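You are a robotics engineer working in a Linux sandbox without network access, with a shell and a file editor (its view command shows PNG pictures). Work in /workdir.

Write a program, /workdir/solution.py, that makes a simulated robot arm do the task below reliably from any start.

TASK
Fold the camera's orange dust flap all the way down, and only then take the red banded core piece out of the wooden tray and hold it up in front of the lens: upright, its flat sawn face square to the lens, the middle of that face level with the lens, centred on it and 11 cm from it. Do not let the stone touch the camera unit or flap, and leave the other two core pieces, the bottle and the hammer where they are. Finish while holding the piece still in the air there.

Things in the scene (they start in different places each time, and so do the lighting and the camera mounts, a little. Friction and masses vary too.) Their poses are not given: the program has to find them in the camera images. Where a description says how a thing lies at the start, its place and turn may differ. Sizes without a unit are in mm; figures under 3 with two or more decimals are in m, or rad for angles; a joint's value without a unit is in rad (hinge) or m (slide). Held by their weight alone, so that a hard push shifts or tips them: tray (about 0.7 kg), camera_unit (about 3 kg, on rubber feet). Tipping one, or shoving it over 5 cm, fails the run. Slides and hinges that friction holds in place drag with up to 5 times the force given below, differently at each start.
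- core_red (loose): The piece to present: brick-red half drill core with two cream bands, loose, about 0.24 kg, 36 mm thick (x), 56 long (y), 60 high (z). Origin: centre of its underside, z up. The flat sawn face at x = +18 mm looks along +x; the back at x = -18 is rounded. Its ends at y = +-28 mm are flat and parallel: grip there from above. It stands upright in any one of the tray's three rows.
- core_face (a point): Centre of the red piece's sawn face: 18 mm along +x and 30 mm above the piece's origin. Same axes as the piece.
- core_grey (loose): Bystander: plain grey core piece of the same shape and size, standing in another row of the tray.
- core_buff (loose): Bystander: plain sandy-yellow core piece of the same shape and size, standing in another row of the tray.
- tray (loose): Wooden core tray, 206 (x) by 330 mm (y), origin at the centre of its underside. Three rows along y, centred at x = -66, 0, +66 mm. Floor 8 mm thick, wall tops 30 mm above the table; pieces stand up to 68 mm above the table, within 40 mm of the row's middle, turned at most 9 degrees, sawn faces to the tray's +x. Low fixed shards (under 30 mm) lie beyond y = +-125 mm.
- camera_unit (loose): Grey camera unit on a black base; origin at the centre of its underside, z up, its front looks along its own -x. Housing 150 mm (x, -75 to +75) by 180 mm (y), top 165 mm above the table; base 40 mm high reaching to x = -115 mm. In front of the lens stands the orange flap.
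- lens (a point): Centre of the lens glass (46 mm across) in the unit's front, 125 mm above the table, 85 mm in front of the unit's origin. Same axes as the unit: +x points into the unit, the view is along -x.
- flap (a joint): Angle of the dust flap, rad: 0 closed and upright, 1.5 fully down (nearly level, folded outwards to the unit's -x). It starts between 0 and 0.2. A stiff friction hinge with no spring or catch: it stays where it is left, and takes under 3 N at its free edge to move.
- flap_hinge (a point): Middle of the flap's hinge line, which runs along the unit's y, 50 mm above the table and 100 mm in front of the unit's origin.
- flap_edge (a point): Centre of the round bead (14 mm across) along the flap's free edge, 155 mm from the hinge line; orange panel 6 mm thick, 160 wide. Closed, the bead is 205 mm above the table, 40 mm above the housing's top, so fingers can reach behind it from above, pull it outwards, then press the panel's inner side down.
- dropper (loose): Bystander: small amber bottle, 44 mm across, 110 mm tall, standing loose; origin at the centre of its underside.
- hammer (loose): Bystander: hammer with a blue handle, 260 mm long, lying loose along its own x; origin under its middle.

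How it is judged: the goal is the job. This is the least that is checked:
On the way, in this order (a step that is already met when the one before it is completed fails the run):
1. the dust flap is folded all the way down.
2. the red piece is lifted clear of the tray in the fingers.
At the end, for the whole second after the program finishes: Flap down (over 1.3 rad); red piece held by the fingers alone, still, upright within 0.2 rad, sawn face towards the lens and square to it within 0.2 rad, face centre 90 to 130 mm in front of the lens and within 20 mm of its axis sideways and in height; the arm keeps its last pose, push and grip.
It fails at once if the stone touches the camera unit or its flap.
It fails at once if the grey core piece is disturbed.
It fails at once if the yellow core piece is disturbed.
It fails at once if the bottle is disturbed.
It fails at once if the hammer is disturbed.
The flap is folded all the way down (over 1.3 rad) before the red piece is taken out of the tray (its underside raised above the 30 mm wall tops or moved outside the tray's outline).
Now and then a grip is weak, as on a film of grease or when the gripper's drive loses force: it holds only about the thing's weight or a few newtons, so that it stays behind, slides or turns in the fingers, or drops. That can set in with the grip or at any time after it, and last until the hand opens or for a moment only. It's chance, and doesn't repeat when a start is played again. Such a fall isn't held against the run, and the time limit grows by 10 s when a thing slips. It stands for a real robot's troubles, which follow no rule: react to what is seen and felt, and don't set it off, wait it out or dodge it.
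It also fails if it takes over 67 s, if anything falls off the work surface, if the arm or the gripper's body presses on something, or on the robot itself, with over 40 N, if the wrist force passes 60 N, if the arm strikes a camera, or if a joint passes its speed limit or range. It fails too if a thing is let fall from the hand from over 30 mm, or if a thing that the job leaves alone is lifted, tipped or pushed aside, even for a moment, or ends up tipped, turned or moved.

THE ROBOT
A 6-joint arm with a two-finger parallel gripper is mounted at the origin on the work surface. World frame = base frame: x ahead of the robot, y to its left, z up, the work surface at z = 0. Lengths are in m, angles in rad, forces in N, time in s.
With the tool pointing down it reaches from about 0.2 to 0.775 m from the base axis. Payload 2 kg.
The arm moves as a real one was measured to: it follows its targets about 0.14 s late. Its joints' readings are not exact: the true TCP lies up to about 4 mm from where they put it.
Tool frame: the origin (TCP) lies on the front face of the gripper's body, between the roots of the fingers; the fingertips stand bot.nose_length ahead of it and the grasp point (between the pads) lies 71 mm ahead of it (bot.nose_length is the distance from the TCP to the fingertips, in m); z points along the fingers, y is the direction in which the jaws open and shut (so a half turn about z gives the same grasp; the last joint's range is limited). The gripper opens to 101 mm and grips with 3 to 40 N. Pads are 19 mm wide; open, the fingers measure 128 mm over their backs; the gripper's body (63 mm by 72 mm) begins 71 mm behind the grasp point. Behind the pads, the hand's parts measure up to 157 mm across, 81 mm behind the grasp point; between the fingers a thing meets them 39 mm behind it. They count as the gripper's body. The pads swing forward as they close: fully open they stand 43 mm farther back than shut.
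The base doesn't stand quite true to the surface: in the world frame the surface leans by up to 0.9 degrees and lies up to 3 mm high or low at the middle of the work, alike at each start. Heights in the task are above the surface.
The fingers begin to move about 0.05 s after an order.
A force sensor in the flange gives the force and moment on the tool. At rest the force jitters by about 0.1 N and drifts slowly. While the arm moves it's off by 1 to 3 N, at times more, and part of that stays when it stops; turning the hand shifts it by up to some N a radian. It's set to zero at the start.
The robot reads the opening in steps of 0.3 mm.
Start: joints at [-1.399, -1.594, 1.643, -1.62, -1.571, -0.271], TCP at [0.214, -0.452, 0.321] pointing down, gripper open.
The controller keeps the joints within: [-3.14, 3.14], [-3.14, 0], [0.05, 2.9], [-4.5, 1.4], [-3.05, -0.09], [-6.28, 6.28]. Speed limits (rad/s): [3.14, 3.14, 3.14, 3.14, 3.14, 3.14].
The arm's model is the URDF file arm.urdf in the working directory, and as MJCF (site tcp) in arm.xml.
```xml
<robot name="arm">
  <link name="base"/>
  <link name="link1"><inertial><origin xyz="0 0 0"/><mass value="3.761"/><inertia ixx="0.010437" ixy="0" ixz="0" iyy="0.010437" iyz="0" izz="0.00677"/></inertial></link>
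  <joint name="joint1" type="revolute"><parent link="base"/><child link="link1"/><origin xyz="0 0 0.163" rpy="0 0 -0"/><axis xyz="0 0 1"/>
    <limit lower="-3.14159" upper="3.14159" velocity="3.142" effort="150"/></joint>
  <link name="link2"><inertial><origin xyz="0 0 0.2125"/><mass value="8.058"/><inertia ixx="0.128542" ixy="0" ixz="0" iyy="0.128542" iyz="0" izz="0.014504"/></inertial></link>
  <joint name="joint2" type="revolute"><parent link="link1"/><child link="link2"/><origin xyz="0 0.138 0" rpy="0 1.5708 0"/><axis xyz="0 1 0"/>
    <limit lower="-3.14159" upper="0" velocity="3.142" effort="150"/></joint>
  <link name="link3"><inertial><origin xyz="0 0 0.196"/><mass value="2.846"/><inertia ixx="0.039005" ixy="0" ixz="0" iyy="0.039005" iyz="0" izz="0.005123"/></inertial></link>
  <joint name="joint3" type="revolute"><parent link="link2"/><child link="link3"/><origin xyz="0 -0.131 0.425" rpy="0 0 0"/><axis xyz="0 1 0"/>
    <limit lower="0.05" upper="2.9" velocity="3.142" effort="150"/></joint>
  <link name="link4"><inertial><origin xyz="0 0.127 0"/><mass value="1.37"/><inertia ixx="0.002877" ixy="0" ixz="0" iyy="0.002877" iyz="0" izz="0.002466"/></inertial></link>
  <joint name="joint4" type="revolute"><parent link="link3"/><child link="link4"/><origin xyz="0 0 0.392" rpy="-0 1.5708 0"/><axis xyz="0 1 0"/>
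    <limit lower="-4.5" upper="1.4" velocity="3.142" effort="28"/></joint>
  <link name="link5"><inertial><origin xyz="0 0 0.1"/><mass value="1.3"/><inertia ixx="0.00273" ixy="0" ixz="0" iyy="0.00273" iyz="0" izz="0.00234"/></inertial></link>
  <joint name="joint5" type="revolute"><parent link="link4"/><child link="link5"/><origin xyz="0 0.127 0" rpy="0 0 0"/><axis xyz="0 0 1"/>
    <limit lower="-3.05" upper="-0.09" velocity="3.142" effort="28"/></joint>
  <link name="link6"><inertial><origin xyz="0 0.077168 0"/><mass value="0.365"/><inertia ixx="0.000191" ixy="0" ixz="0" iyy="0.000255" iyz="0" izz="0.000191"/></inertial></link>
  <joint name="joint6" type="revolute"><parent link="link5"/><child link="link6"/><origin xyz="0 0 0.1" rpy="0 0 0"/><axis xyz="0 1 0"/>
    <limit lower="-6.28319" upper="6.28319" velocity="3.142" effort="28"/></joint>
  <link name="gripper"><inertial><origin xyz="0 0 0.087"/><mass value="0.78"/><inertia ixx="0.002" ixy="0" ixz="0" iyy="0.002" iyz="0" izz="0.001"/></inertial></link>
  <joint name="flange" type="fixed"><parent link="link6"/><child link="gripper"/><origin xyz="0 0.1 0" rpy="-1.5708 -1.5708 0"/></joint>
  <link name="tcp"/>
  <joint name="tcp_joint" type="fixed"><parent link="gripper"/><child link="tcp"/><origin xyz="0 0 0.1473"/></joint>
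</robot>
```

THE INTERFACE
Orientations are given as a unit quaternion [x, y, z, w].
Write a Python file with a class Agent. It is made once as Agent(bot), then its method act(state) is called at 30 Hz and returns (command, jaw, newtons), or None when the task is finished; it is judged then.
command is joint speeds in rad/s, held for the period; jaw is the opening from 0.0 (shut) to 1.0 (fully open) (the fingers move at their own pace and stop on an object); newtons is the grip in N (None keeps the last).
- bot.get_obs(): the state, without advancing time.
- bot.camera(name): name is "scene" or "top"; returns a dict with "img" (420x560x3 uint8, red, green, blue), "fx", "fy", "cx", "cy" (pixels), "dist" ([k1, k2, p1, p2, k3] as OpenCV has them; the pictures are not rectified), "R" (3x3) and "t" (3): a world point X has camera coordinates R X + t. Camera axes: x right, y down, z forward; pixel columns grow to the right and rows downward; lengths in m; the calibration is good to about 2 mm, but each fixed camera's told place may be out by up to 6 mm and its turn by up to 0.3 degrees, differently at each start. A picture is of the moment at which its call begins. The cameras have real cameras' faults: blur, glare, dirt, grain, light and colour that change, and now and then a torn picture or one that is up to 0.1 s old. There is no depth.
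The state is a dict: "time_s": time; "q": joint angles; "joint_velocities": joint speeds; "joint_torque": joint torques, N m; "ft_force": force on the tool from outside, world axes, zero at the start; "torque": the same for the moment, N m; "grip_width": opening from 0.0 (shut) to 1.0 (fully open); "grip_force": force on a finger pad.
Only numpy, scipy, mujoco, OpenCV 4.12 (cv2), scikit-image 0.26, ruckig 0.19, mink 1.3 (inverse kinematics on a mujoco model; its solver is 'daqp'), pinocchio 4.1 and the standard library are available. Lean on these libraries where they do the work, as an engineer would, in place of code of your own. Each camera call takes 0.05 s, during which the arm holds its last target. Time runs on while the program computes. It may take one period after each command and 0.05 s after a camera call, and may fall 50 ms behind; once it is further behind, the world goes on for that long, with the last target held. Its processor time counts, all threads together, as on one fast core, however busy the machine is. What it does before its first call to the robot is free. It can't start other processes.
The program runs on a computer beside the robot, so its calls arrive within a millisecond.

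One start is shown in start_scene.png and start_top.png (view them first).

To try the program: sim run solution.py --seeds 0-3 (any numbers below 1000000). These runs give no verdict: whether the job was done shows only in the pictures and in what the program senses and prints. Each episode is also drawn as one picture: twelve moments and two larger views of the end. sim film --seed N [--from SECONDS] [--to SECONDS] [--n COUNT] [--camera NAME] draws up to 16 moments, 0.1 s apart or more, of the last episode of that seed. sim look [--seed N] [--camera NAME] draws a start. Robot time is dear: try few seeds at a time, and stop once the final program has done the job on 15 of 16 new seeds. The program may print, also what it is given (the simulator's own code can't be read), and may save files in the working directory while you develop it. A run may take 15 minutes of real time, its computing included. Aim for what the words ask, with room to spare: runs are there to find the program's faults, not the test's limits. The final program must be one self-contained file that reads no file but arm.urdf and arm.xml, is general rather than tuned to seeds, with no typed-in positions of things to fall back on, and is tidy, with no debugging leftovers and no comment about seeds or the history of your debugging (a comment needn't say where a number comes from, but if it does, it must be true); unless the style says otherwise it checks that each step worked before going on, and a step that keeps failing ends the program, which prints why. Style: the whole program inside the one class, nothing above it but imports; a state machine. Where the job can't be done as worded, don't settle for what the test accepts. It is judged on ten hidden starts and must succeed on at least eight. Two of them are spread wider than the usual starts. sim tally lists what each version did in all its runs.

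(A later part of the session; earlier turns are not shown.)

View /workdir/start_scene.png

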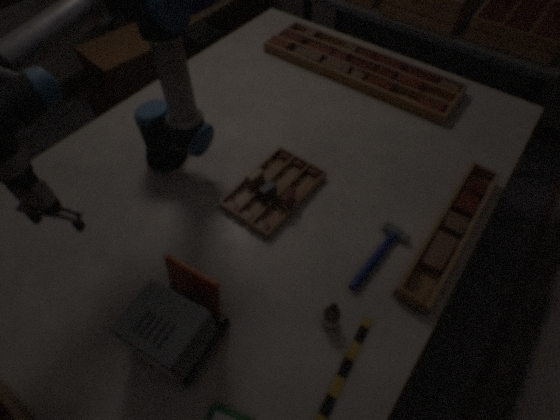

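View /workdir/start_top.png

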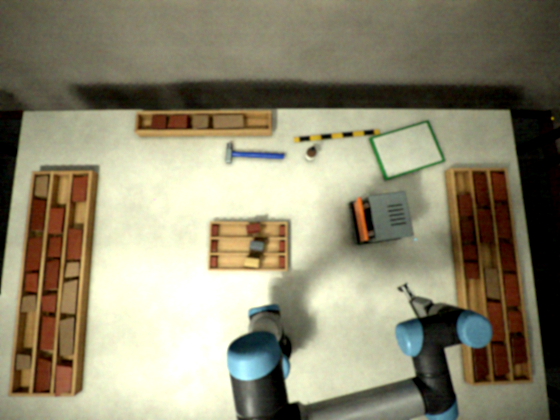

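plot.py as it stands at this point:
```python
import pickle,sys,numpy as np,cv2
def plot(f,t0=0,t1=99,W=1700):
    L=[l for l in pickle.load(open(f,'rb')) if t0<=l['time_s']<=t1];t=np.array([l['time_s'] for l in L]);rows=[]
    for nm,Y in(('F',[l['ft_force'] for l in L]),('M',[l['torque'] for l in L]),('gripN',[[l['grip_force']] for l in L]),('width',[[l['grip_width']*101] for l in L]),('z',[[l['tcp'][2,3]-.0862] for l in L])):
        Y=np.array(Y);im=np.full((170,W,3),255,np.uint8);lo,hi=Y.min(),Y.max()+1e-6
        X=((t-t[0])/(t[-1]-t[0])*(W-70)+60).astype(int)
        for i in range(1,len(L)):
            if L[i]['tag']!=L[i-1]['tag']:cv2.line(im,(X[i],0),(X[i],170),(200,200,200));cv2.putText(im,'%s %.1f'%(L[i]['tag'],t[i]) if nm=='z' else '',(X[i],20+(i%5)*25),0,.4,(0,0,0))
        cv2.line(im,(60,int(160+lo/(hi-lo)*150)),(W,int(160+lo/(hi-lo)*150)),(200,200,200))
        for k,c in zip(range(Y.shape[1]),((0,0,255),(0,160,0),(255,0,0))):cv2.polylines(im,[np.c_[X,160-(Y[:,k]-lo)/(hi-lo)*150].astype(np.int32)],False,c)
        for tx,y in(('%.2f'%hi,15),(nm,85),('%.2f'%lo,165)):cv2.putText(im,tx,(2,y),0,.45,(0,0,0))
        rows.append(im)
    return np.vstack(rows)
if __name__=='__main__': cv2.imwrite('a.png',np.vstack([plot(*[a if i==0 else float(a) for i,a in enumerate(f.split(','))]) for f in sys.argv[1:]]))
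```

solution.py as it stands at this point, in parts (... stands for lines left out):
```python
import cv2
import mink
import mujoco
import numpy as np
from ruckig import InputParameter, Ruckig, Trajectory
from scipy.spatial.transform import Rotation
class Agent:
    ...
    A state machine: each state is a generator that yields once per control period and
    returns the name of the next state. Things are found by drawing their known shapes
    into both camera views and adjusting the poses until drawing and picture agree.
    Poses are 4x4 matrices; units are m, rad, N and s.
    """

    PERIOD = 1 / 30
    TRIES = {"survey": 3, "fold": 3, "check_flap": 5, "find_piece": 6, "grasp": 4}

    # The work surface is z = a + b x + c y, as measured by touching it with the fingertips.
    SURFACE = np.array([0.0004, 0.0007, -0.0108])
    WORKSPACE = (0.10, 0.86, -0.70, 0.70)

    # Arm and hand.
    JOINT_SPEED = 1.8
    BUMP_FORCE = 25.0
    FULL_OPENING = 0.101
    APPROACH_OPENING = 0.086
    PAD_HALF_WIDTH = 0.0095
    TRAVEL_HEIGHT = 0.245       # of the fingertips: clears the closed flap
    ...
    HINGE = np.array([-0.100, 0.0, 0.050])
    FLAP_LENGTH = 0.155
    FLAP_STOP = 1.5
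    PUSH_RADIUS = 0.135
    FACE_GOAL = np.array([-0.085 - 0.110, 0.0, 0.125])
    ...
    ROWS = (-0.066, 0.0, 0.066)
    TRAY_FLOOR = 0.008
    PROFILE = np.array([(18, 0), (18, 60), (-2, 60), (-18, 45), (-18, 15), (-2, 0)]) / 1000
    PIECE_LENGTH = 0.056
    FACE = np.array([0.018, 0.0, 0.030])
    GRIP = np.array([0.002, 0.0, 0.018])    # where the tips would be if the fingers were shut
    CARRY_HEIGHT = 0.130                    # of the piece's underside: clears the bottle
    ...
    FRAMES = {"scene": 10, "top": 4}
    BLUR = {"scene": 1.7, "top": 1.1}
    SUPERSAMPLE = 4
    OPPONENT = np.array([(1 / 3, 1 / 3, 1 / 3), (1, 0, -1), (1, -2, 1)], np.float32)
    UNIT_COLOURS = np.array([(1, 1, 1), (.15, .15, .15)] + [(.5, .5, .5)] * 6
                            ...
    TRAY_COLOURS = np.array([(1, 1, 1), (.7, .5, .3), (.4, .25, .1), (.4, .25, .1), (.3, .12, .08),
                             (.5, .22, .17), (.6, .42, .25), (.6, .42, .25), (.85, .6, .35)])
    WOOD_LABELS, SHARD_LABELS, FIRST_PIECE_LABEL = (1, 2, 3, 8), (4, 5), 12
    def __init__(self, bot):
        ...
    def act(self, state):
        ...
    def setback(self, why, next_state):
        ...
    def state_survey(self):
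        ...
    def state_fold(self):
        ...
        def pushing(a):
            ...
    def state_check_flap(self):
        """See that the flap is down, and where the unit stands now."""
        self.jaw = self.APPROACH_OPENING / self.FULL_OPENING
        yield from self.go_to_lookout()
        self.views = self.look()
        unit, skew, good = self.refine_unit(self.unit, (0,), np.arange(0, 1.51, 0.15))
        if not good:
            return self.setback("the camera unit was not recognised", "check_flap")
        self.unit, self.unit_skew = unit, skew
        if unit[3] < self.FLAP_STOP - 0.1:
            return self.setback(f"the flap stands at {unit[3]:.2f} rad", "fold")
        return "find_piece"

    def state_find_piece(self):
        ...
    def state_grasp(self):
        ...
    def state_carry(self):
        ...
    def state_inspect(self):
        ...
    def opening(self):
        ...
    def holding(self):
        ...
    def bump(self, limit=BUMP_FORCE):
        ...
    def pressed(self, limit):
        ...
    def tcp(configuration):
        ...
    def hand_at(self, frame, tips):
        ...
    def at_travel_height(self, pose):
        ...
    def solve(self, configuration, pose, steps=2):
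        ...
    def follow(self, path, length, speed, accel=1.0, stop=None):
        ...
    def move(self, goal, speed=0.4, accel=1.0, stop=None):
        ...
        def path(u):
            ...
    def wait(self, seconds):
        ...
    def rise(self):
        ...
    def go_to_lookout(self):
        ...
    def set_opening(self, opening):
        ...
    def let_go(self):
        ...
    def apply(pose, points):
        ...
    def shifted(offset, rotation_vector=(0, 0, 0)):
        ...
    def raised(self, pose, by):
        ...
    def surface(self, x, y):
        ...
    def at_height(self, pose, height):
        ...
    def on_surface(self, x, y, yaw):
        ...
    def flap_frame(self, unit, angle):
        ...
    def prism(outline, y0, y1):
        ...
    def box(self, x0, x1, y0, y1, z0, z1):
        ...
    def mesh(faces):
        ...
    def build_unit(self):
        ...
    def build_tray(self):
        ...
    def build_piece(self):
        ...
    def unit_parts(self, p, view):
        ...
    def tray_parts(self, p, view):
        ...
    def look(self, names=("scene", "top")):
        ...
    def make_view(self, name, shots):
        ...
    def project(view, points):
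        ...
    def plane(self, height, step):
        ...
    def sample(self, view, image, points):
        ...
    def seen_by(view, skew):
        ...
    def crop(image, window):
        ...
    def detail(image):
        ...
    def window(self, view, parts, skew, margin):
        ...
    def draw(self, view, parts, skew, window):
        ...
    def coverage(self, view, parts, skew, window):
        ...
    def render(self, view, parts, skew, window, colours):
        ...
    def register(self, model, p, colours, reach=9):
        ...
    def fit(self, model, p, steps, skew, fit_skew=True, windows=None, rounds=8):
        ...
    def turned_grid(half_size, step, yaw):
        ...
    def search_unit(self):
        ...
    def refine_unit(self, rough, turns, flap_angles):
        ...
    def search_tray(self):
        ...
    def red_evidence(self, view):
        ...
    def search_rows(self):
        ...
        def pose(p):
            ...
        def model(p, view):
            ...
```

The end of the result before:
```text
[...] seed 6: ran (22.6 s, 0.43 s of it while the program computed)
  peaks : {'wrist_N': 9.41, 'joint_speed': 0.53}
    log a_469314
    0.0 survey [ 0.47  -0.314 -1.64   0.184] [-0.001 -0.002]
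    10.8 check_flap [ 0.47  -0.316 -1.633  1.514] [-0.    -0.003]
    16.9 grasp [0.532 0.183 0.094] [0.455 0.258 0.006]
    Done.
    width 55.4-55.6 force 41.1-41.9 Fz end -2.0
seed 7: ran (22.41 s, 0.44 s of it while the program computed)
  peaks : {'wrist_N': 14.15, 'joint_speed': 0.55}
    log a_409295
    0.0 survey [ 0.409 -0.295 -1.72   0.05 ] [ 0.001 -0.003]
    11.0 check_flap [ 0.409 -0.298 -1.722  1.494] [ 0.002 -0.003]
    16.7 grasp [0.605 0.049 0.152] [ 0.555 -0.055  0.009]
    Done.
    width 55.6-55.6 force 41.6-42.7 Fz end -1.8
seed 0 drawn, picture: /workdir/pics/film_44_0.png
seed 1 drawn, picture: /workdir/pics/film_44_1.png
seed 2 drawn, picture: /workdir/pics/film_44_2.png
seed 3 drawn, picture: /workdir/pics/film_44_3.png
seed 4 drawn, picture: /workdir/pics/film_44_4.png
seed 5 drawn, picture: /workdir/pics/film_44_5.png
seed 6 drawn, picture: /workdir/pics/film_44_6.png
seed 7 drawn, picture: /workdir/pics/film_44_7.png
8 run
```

```bash
cd /workdir; python plot.py logs/a_526376.log,15,23 logs/a_597332.log,15,23
cat > inh.py <<'E'
import pickle,glob,sys,numpy as np,cv2
from solution import Agent
class Bot: nose_length=.0862
s=Agent(Bot())
def getview(p):
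    v=dict(p['view']);v['img']=v['img'].astype(np.float32)
    g,w,r=cv2.split(cv2.transform(cv2.GaussianBlur(v['img'],(0,0),.7),s.OPPONENT));v.update(grey=g,warm=w/(g+.1),red=r/(g+.1));return v
def overlay(v,parts,skew,k=400,pad=14,focus=None,lines=True):
    u0,v0,w,h=s.window(v,focus or parts,skew,pad);m=max(w,h);win=(min(u0,560-m),min(v0,420-m),m,m)
    im=s.crop(v['img'],win); im=np.clip(im/np.percentile(im,98),0,1)**.8*255
    im=cv2.resize(im[:,:,::-1],(k,k),interpolation=cv2.INTER_CUBIC).clip(0,255).astype(np.uint8)
    if lines:
        s.SUPERSAMPLE=12;lab=cv2.resize(s.draw(v,parts,skew,win),(k,k),interpolation=cv2.INTER_NEAREST);s.SUPERSAMPLE=4
        e=(lab!=np.roll(lab,1,0))|(lab!=np.roll(lab,1,1)); im[e]=(im[e]*.5+np.array([0,255,0])*.5)
    return im
def sheet(ims,name,n=4):
    ims=ims+[ims[0]*0]*(-len(ims)%n)
    cv2.imwrite(name,np.vstack([np.hstack(ims[i:i+n]) for i in range(0,len(ims),n)]))
if __name__=='__main__':
    ims=[]
    for f in sorted(glob.glob(f'logs/{sys.argv[1]}*.pics')):
        for p in pickle.load(open(f,'rb')):
            if p['state']=='inspect' and p['view']['name']=='scene':
                im=overlay(getview(p),[(s.piece_mesh,p['tcp']@np.linalg.inv(p['hold']))],(0,0));cv2.putText(im,f[5:-5],(5,20),0,.6,(0,255,0),2);ims.append(im)
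    sheet(ims,'b.png')
E
python inh.py a
```

View /workdir/a.png

View /workdir/b.png

View /workdir/pics/film_44_1.png

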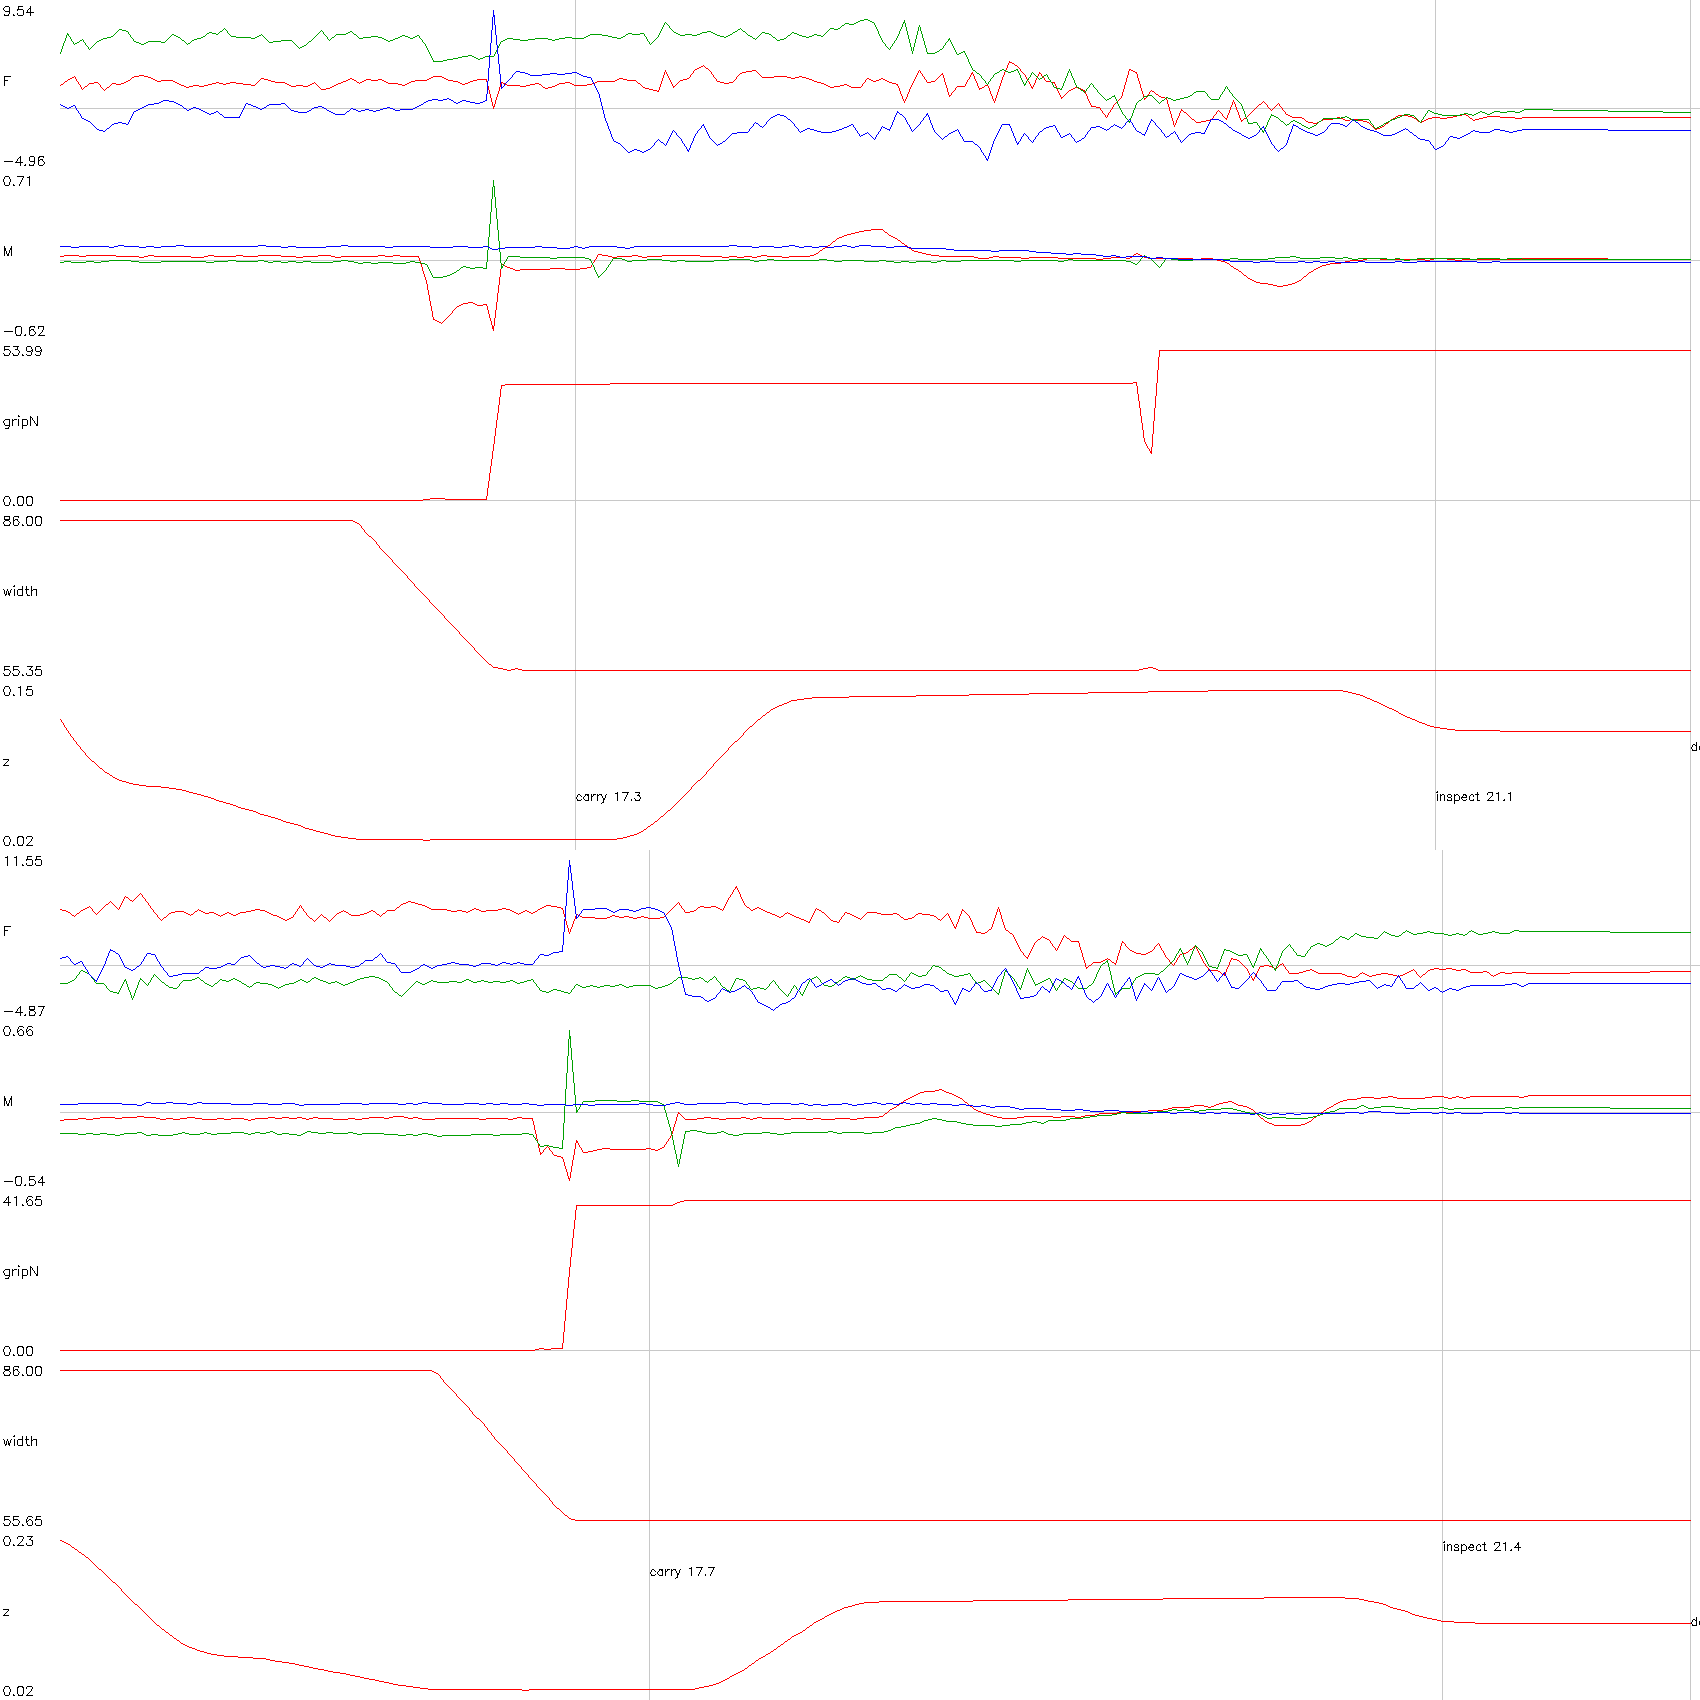

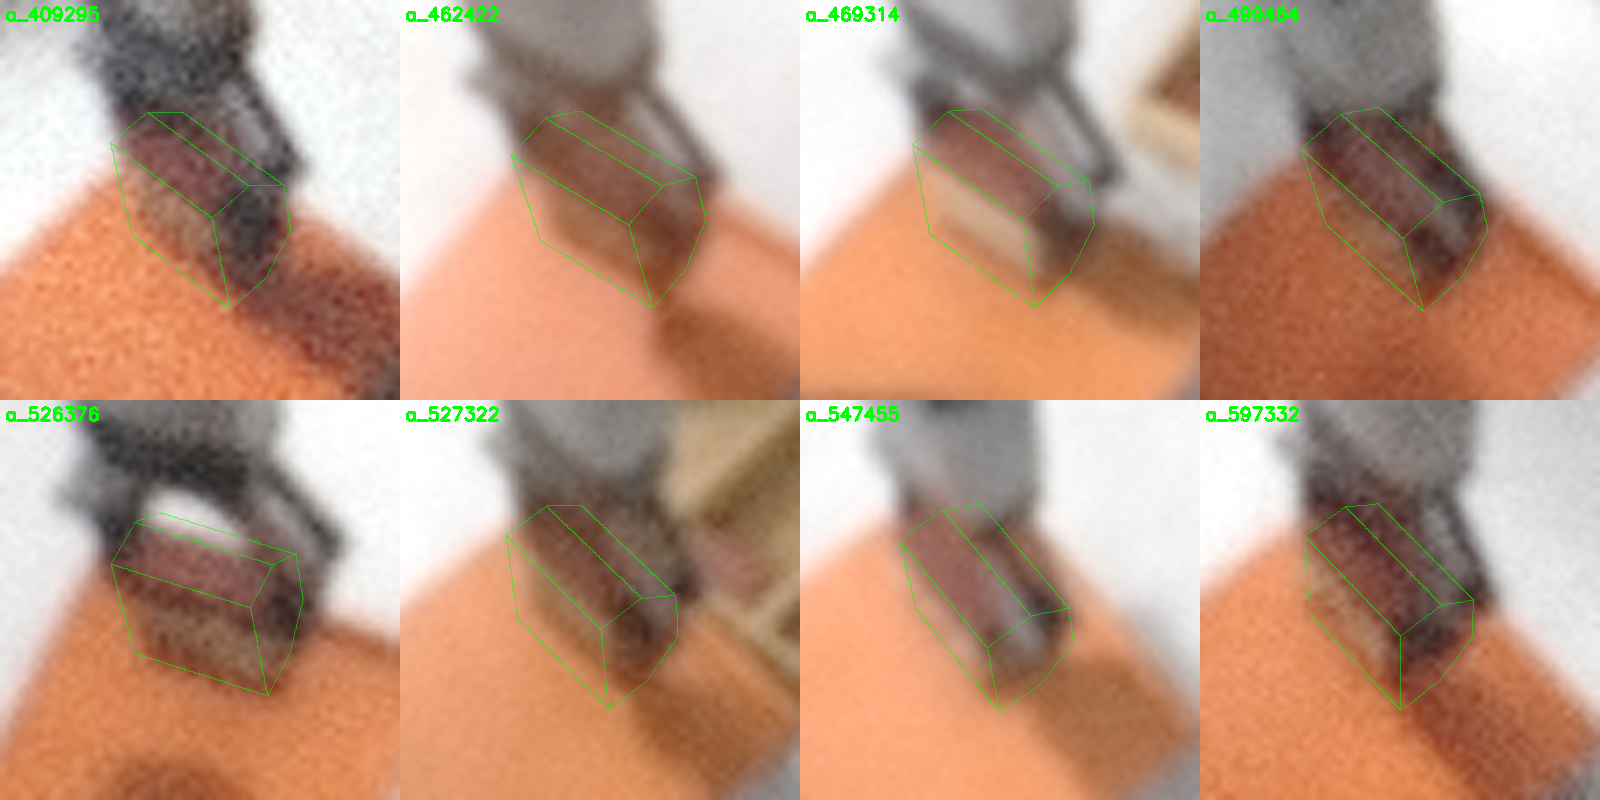

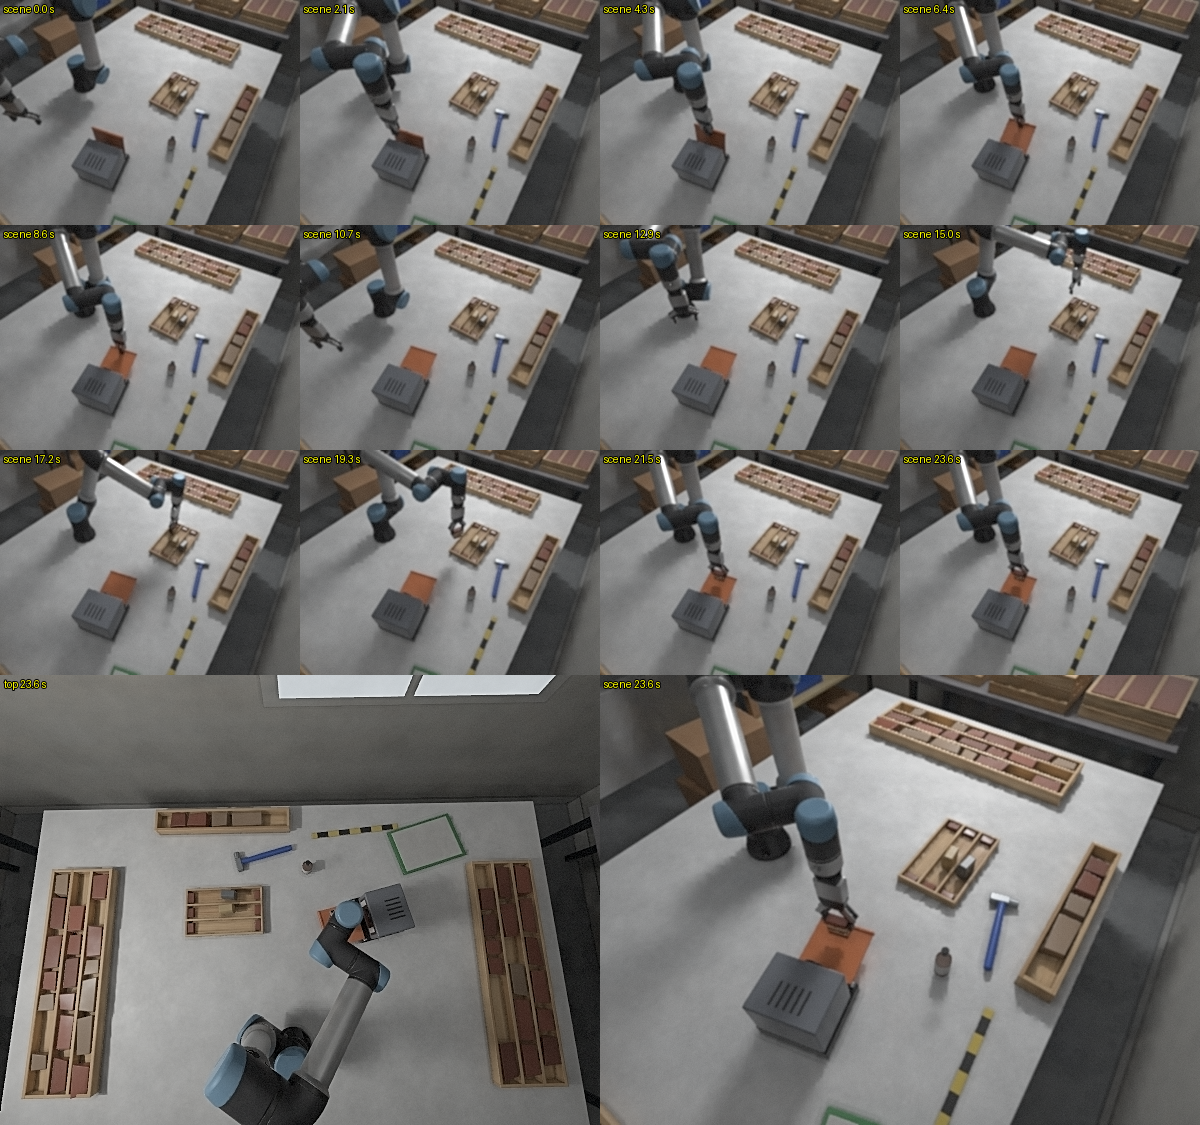

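```bash
cd /workdir; cat > fz.py <<'E'
from inh import *
ims=[]
for seed,n in ((1,'526376'),(6,'469314'),(3,'462422'),(7,'409295')):
    p=[p for p in pickle.load(open(f'logs/a_{n}.pics','rb')) if p['state']=='inspect'][0];v=getview(p)
    im=cv2.imread(f'pics/film_44_{seed}.png')[675:1125,600:1200]
    P=p['tcp']@np.linalg.inv(p['hold']);F=s.apply(P,s.piece_mesh[1]);uv=(s.project(v,F)+.5)*600/560-.5
    c=uv.reshape(-1,2).mean(0).astype(int)-[25,30];cr=cv2.resize(im[c[1]:c[1]+50,c[0]:c[0]+50],None,fx=9,fy=9,interpolation=cv2.INTER_LANCZOS4);cr=cv2.convertScaleAbs(cr,alpha=1.4)
    o=cr.copy();cv2.polylines(o,((uv-c+.5)*9).astype(np.int32),True,(0,255,0));ims.append(np.vstack([cr,o]))
cv2.imwrite('b.png',np.hstack(ims))
E
python fz.py
```

View /workdir/b.png

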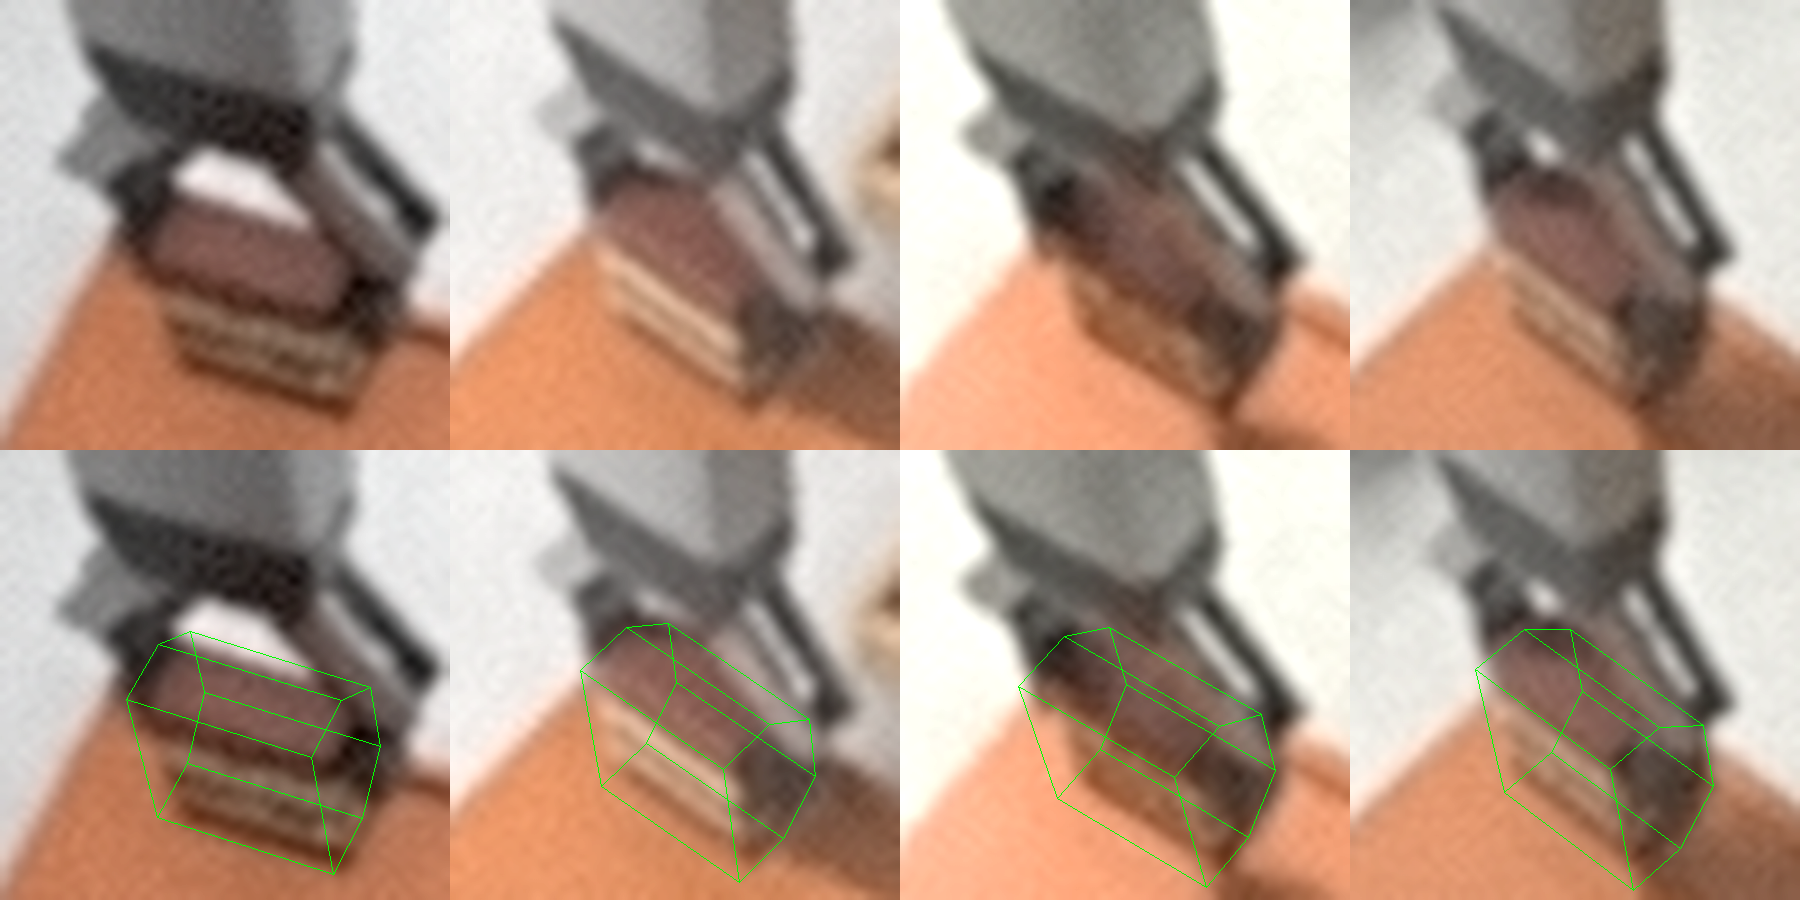

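```bash
cd /workdir; python - <<'E'
import pickle,numpy as np
np.set_printoptions(precision=2,suppress=True)
for l in pickle.load(open('logs/a_526376.log','rb')):
    if 19.6<l['time_s']<20.1: print('%.2f %.2f %.2f'%(l['time_s'],l['grip_force'],l['grip_width']*101),l['ft_force'],l['torque'])
E
cat > cyc.txt <<'E'

_B=Agent
class Agent(_B):
    TRIES={}
    def state_inspect(s):
        r=yield from super().state_inspect()
        return 'back' if r=='done' and s.obs['time_s']<54 else r
    def state_back(s):
        now=s.tcp(s.target)@np.linalg.inv(s.hold);lost=lambda:not s.holding()
        for pose,v in((s.at_height(now,s.CARRY_HEIGHT),.2),(s.at_height(s.piece,s.CARRY_HEIGHT),.35),(s.raised(s.piece,.03),.2)):
            if (yield from s.move(pose@s.hold,v,stop=lost)):
                yield from s.wait(.5);yield from s.let_go();return s.setback('lost on way back','find_piece')
        s.newtons=6.
        yield from s.wait(.2)
        print('touch',(yield from s.move(s.raised(s.piece,0)@s.hold,.02,stop=s.pressed(8))),s.obs['grip_force'])
        yield from s.wait(.2)
        yield from s.set_opening(.066);yield from s.wait(.2)
        s.newtons=40.
        yield from s.set_opening(.048);s.jaw=0;yield from s.wait(.25)
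        return 'carry'
    def state_find_piece(s):
        if s.visits['find_piece']>2: return 'done'
        return (yield from super().state_find_piece())
E
(cat solution.py; echo "RUN='c'"; cat hook.txt cyc.txt) > dev.py; sim run dev.py --seeds 20-23 | grep -v '^  printed' | sed 's/(forces smoothed.*limit)//'
```

```text
19.62 41.78 55.35 [ 0.19  2.41 -1.8 ] [ 0.02 -0.    0.05]
19.65 41.78 55.35 [ 0.09  1.5  -1.74] [ 0.01 -0.    0.05]
19.68 41.78 55.35 [-0.84  0.82 -2.08] [ 0.02 -0.    0.04]
19.72 41.78 55.35 [ 0.39  1.32 -1.52] [0.02 0.   0.04]
19.75 41.78 55.35 [ 1.13 -0.24 -1.87] [0.03 0.   0.03]
19.78 41.78 55.35 [ 3.8  -1.29 -1.08] [ 0.02 -0.01  0.04]
19.82 42.18 55.35 [ 3.46  0.54 -2.14] [ 0.06 -0.03  0.03]
19.85 21.21 55.65 [ 0.94  1.21 -2.58] [0.03 0.04 0.03]
19.88 16.84 55.95 [ 1.79  1.26 -1.01] [0.02 0.01 0.02]
19.92 53.83 55.35 [ 1.22  0.46 -1.89] [ 0.01 -0.06  0.02]
19.95 53.83 55.35 [ 0.99  1.11 -2.74] [0.01 0.01 0.02]
19.98 53.83 55.35 [-1.73  0.75 -2.24] [0.01 0.01 0.02]
20.02 53.84 55.35 [-0.12  0.98 -3.31] [ 0.02 -0.    0.01]
20.05 53.84 55.35 [-0.75  1.17 -2.46] [ 0.01 -0.    0.01]
20.08 53.85 55.35 [-1.29  1.66 -2.28] [0.01 0.01 0.01]
seed 20: ran (56.14 s, 0.51 s of it while the program computed)
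  peaks : {'wrist_N': 15.95, 'joint_speed': 0.5}
    log c_530459
    0.0 survey [ 0.531 -0.459 -1.553  0.077] [-0.001 -0.002]
    10.9 check_flap [ 0.531 -0.461 -1.552  1.494] [-0.001 -0.002]
    17.0 grasp [0.554 0.172 0.096] [0.481 0.214 0.006]
    touch False 9.29235890507698
    touch False 9.435732364654541
    touch False 9.481532871723175
    Done.
    width 55.4-55.6 force 41.2-41.7 Fz end -1.9
seed 21: stopped at 67.00 s: out of time (67.0 s, 12.89 s of it while the program computed)
  peaks : {'wrist_N': 0.03, 'joint_speed': 0.0}
    0.0 s, survey: the camera unit was not recognised
    0.0 s, survey: the camera unit was not recognised
    0.0 s, survey: the camera unit was not recognised
    0.0 s, survey: the camera unit was not recognised
    0.0 s, survey: the camera unit was not recognised
    0.0 s, survey: the camera unit was not recognised
    0.0 s, survey: the camera unit was not recognised
    0.0 s, survey: the camera unit was not recognised
    0.0 s, survey: the camera unit was not recognised
    0.0 s, survey: the camera unit was not recognised
    0.0 s, survey: the camera unit was not recognised
    0.0 s, survey: the camera unit was not recognised
    0.0 s, survey: the camera unit was not recognised
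    0.0 s, survey: the camera unit was not recognised
    0.0 s, survey: the camera unit was not recognised
    0.0 s, survey: the camera unit was not recognised
    0.0 s, survey: the camera unit was not recognised
    0.0 s, survey: the camera unit was not recognised
    0.0 s, survey: the camera unit was not recognised
    0.0 s, survey: the camera unit was not recognised
    0.0 s, survey: the camera unit was not recognised
    0.0 s, survey: the camera unit was not recognised
    0.0 s, survey: the camera unit was not recognised
    0.0 s, survey: the camera unit was not recognised
    0.0 s, survey: the camera unit was not recognised
    0.0 s, survey: the camera unit was not recognised
    0.0 s, survey: the camera unit was not recognised
    0.0 s, survey: the camera unit was not recognised
    0.0 s, survey: the camera unit was not recognised
    0.0 s, survey: the camera unit was not recognised
    0.0 s, survey: the camera unit was not recognised
    0.0 s, survey: the camera unit was not recognised
    0.0 s, survey: the camera unit was not recognised
    0.0 s, survey: the camera unit was not recognised
    0.0 s, survey: the camera unit was not recognised
    0.0 s, survey: the camera unit was not recognised
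    0.0 s, survey: the camera unit was not recognised
    0.0 s, survey: the camera unit was not recognised
    0.0 s, survey: the camera unit was not recognised
    0.0 s, survey: the camera unit was not recognised
    0.0 s, survey: the camera unit was not recognised
    0.0 s, survey: the camera unit was not recognised
    0.0 s, survey: the camera unit was not recognised
    0.0 s, survey: the camera unit was not recognised
    0.0 s, survey: the camera unit was not recognised
    0.0 s, survey: the camera unit was not recognised
    0.0 s, survey: the camera unit was not recognised
    0.0 s, survey: the camera unit was not recognised
    0.0 s, survey: the camera unit was not recognised
    0.0 s, survey: the camera unit was not recognised
    0.0 s, survey: the camera unit was not recognised
    0.0 s, survey: the camera unit was not recognised
    0.0 s, survey: the camera unit was not recognised
    0.0 s, survey: the camera unit was not recognised
    0.0 s, survey: the camera unit was not recognised
    0.0 s, survey: the camera unit was not recognised
    0.0 s, survey: the camera unit was not recognised
    0.0 s, survey: the camera unit was not recognised
    0.0 s, survey: the camera unit was not recognised
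    0.0 s, survey: the camera unit was not recognised
    0.0 s, survey: the camera unit was not recognised
    0.0 s, survey: the camera unit was not recognised
    0.0 s, survey: the camera unit was not recognised
    0.0 s, survey: the camera unit was not recognised
    0.0 s, survey: the camera unit was not recognised
    0.0 s, survey: the camera unit was not recognised
    0.0 s, survey: the camera unit was not recognised
    0.0 s, survey: the camera unit was not recognised
    0.0 s, survey: the camera unit was not recognised
    0.0 s, survey: the camera unit was not recognised
    0.0 s, survey: the camera unit was not recognised
    0.0 s, survey: the camera unit was not recognised
    0.0 s, survey: the camera unit was not recognised
    0.0 s, survey: the camera unit was not recognised
    0.0 s, survey: the camera unit was not recognised
    0.0 s, survey: the camera unit was not recognised
    0.0 s, survey: the camera unit was not recognised
seed 22: ran (58.49 s, 0.49 s of it while the program computed)
  peaks : {'wrist_N': 14.63, 'joint_speed': 0.47}
    log c_406492
    0.0 survey [ 0.407 -0.492 -1.495  0.073] [ 0.002 -0.004]
    10.3 check_flap [ 0.407 -0.494 -1.479  1.513] [ 0.002 -0.003]
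    16.6 grasp [ 0.652  0.241 -0.225] [0.594 0.277 0.006]
    touch True 8.428943557664752
    touch False 9.729791712015867
    touch False 9.71598057076335
    Done.
    width 55.4-55.4 force 41.4-41.9 Fz end -2.4
seed 23: ran (64.27 s, 0.53 s of it while the program computed)
  peaks : {'wrist_N': 13.57, 'joint_speed': 0.54}
    log c_533333
    0.0 survey [ 0.533 -0.333 -1.787  0.125] [ 0.001 -0.004]
    11.2 check_flap [ 0.534 -0.335 -1.788  1.463] [ 0.001 -0.004]
    17.3 grasp [0.559 0.072 0.107] [0.624 0.087 0.008]
    touch False 10.214508990902686
    touch False 10.381824681535363
    touch False 10.337610192509601
    touch False 10.27166560292244
    Done.
    width 55.1-55.6 force 23.9-55.8 Fz end -2.6
seed 20 drawn, picture: /workdir/pics/film_48_20.png
seed 22 drawn, picture: /workdir/pics/film_48_22.png
seed 23 drawn, picture: /workdir/pics/film_48_23.png
4 run
```

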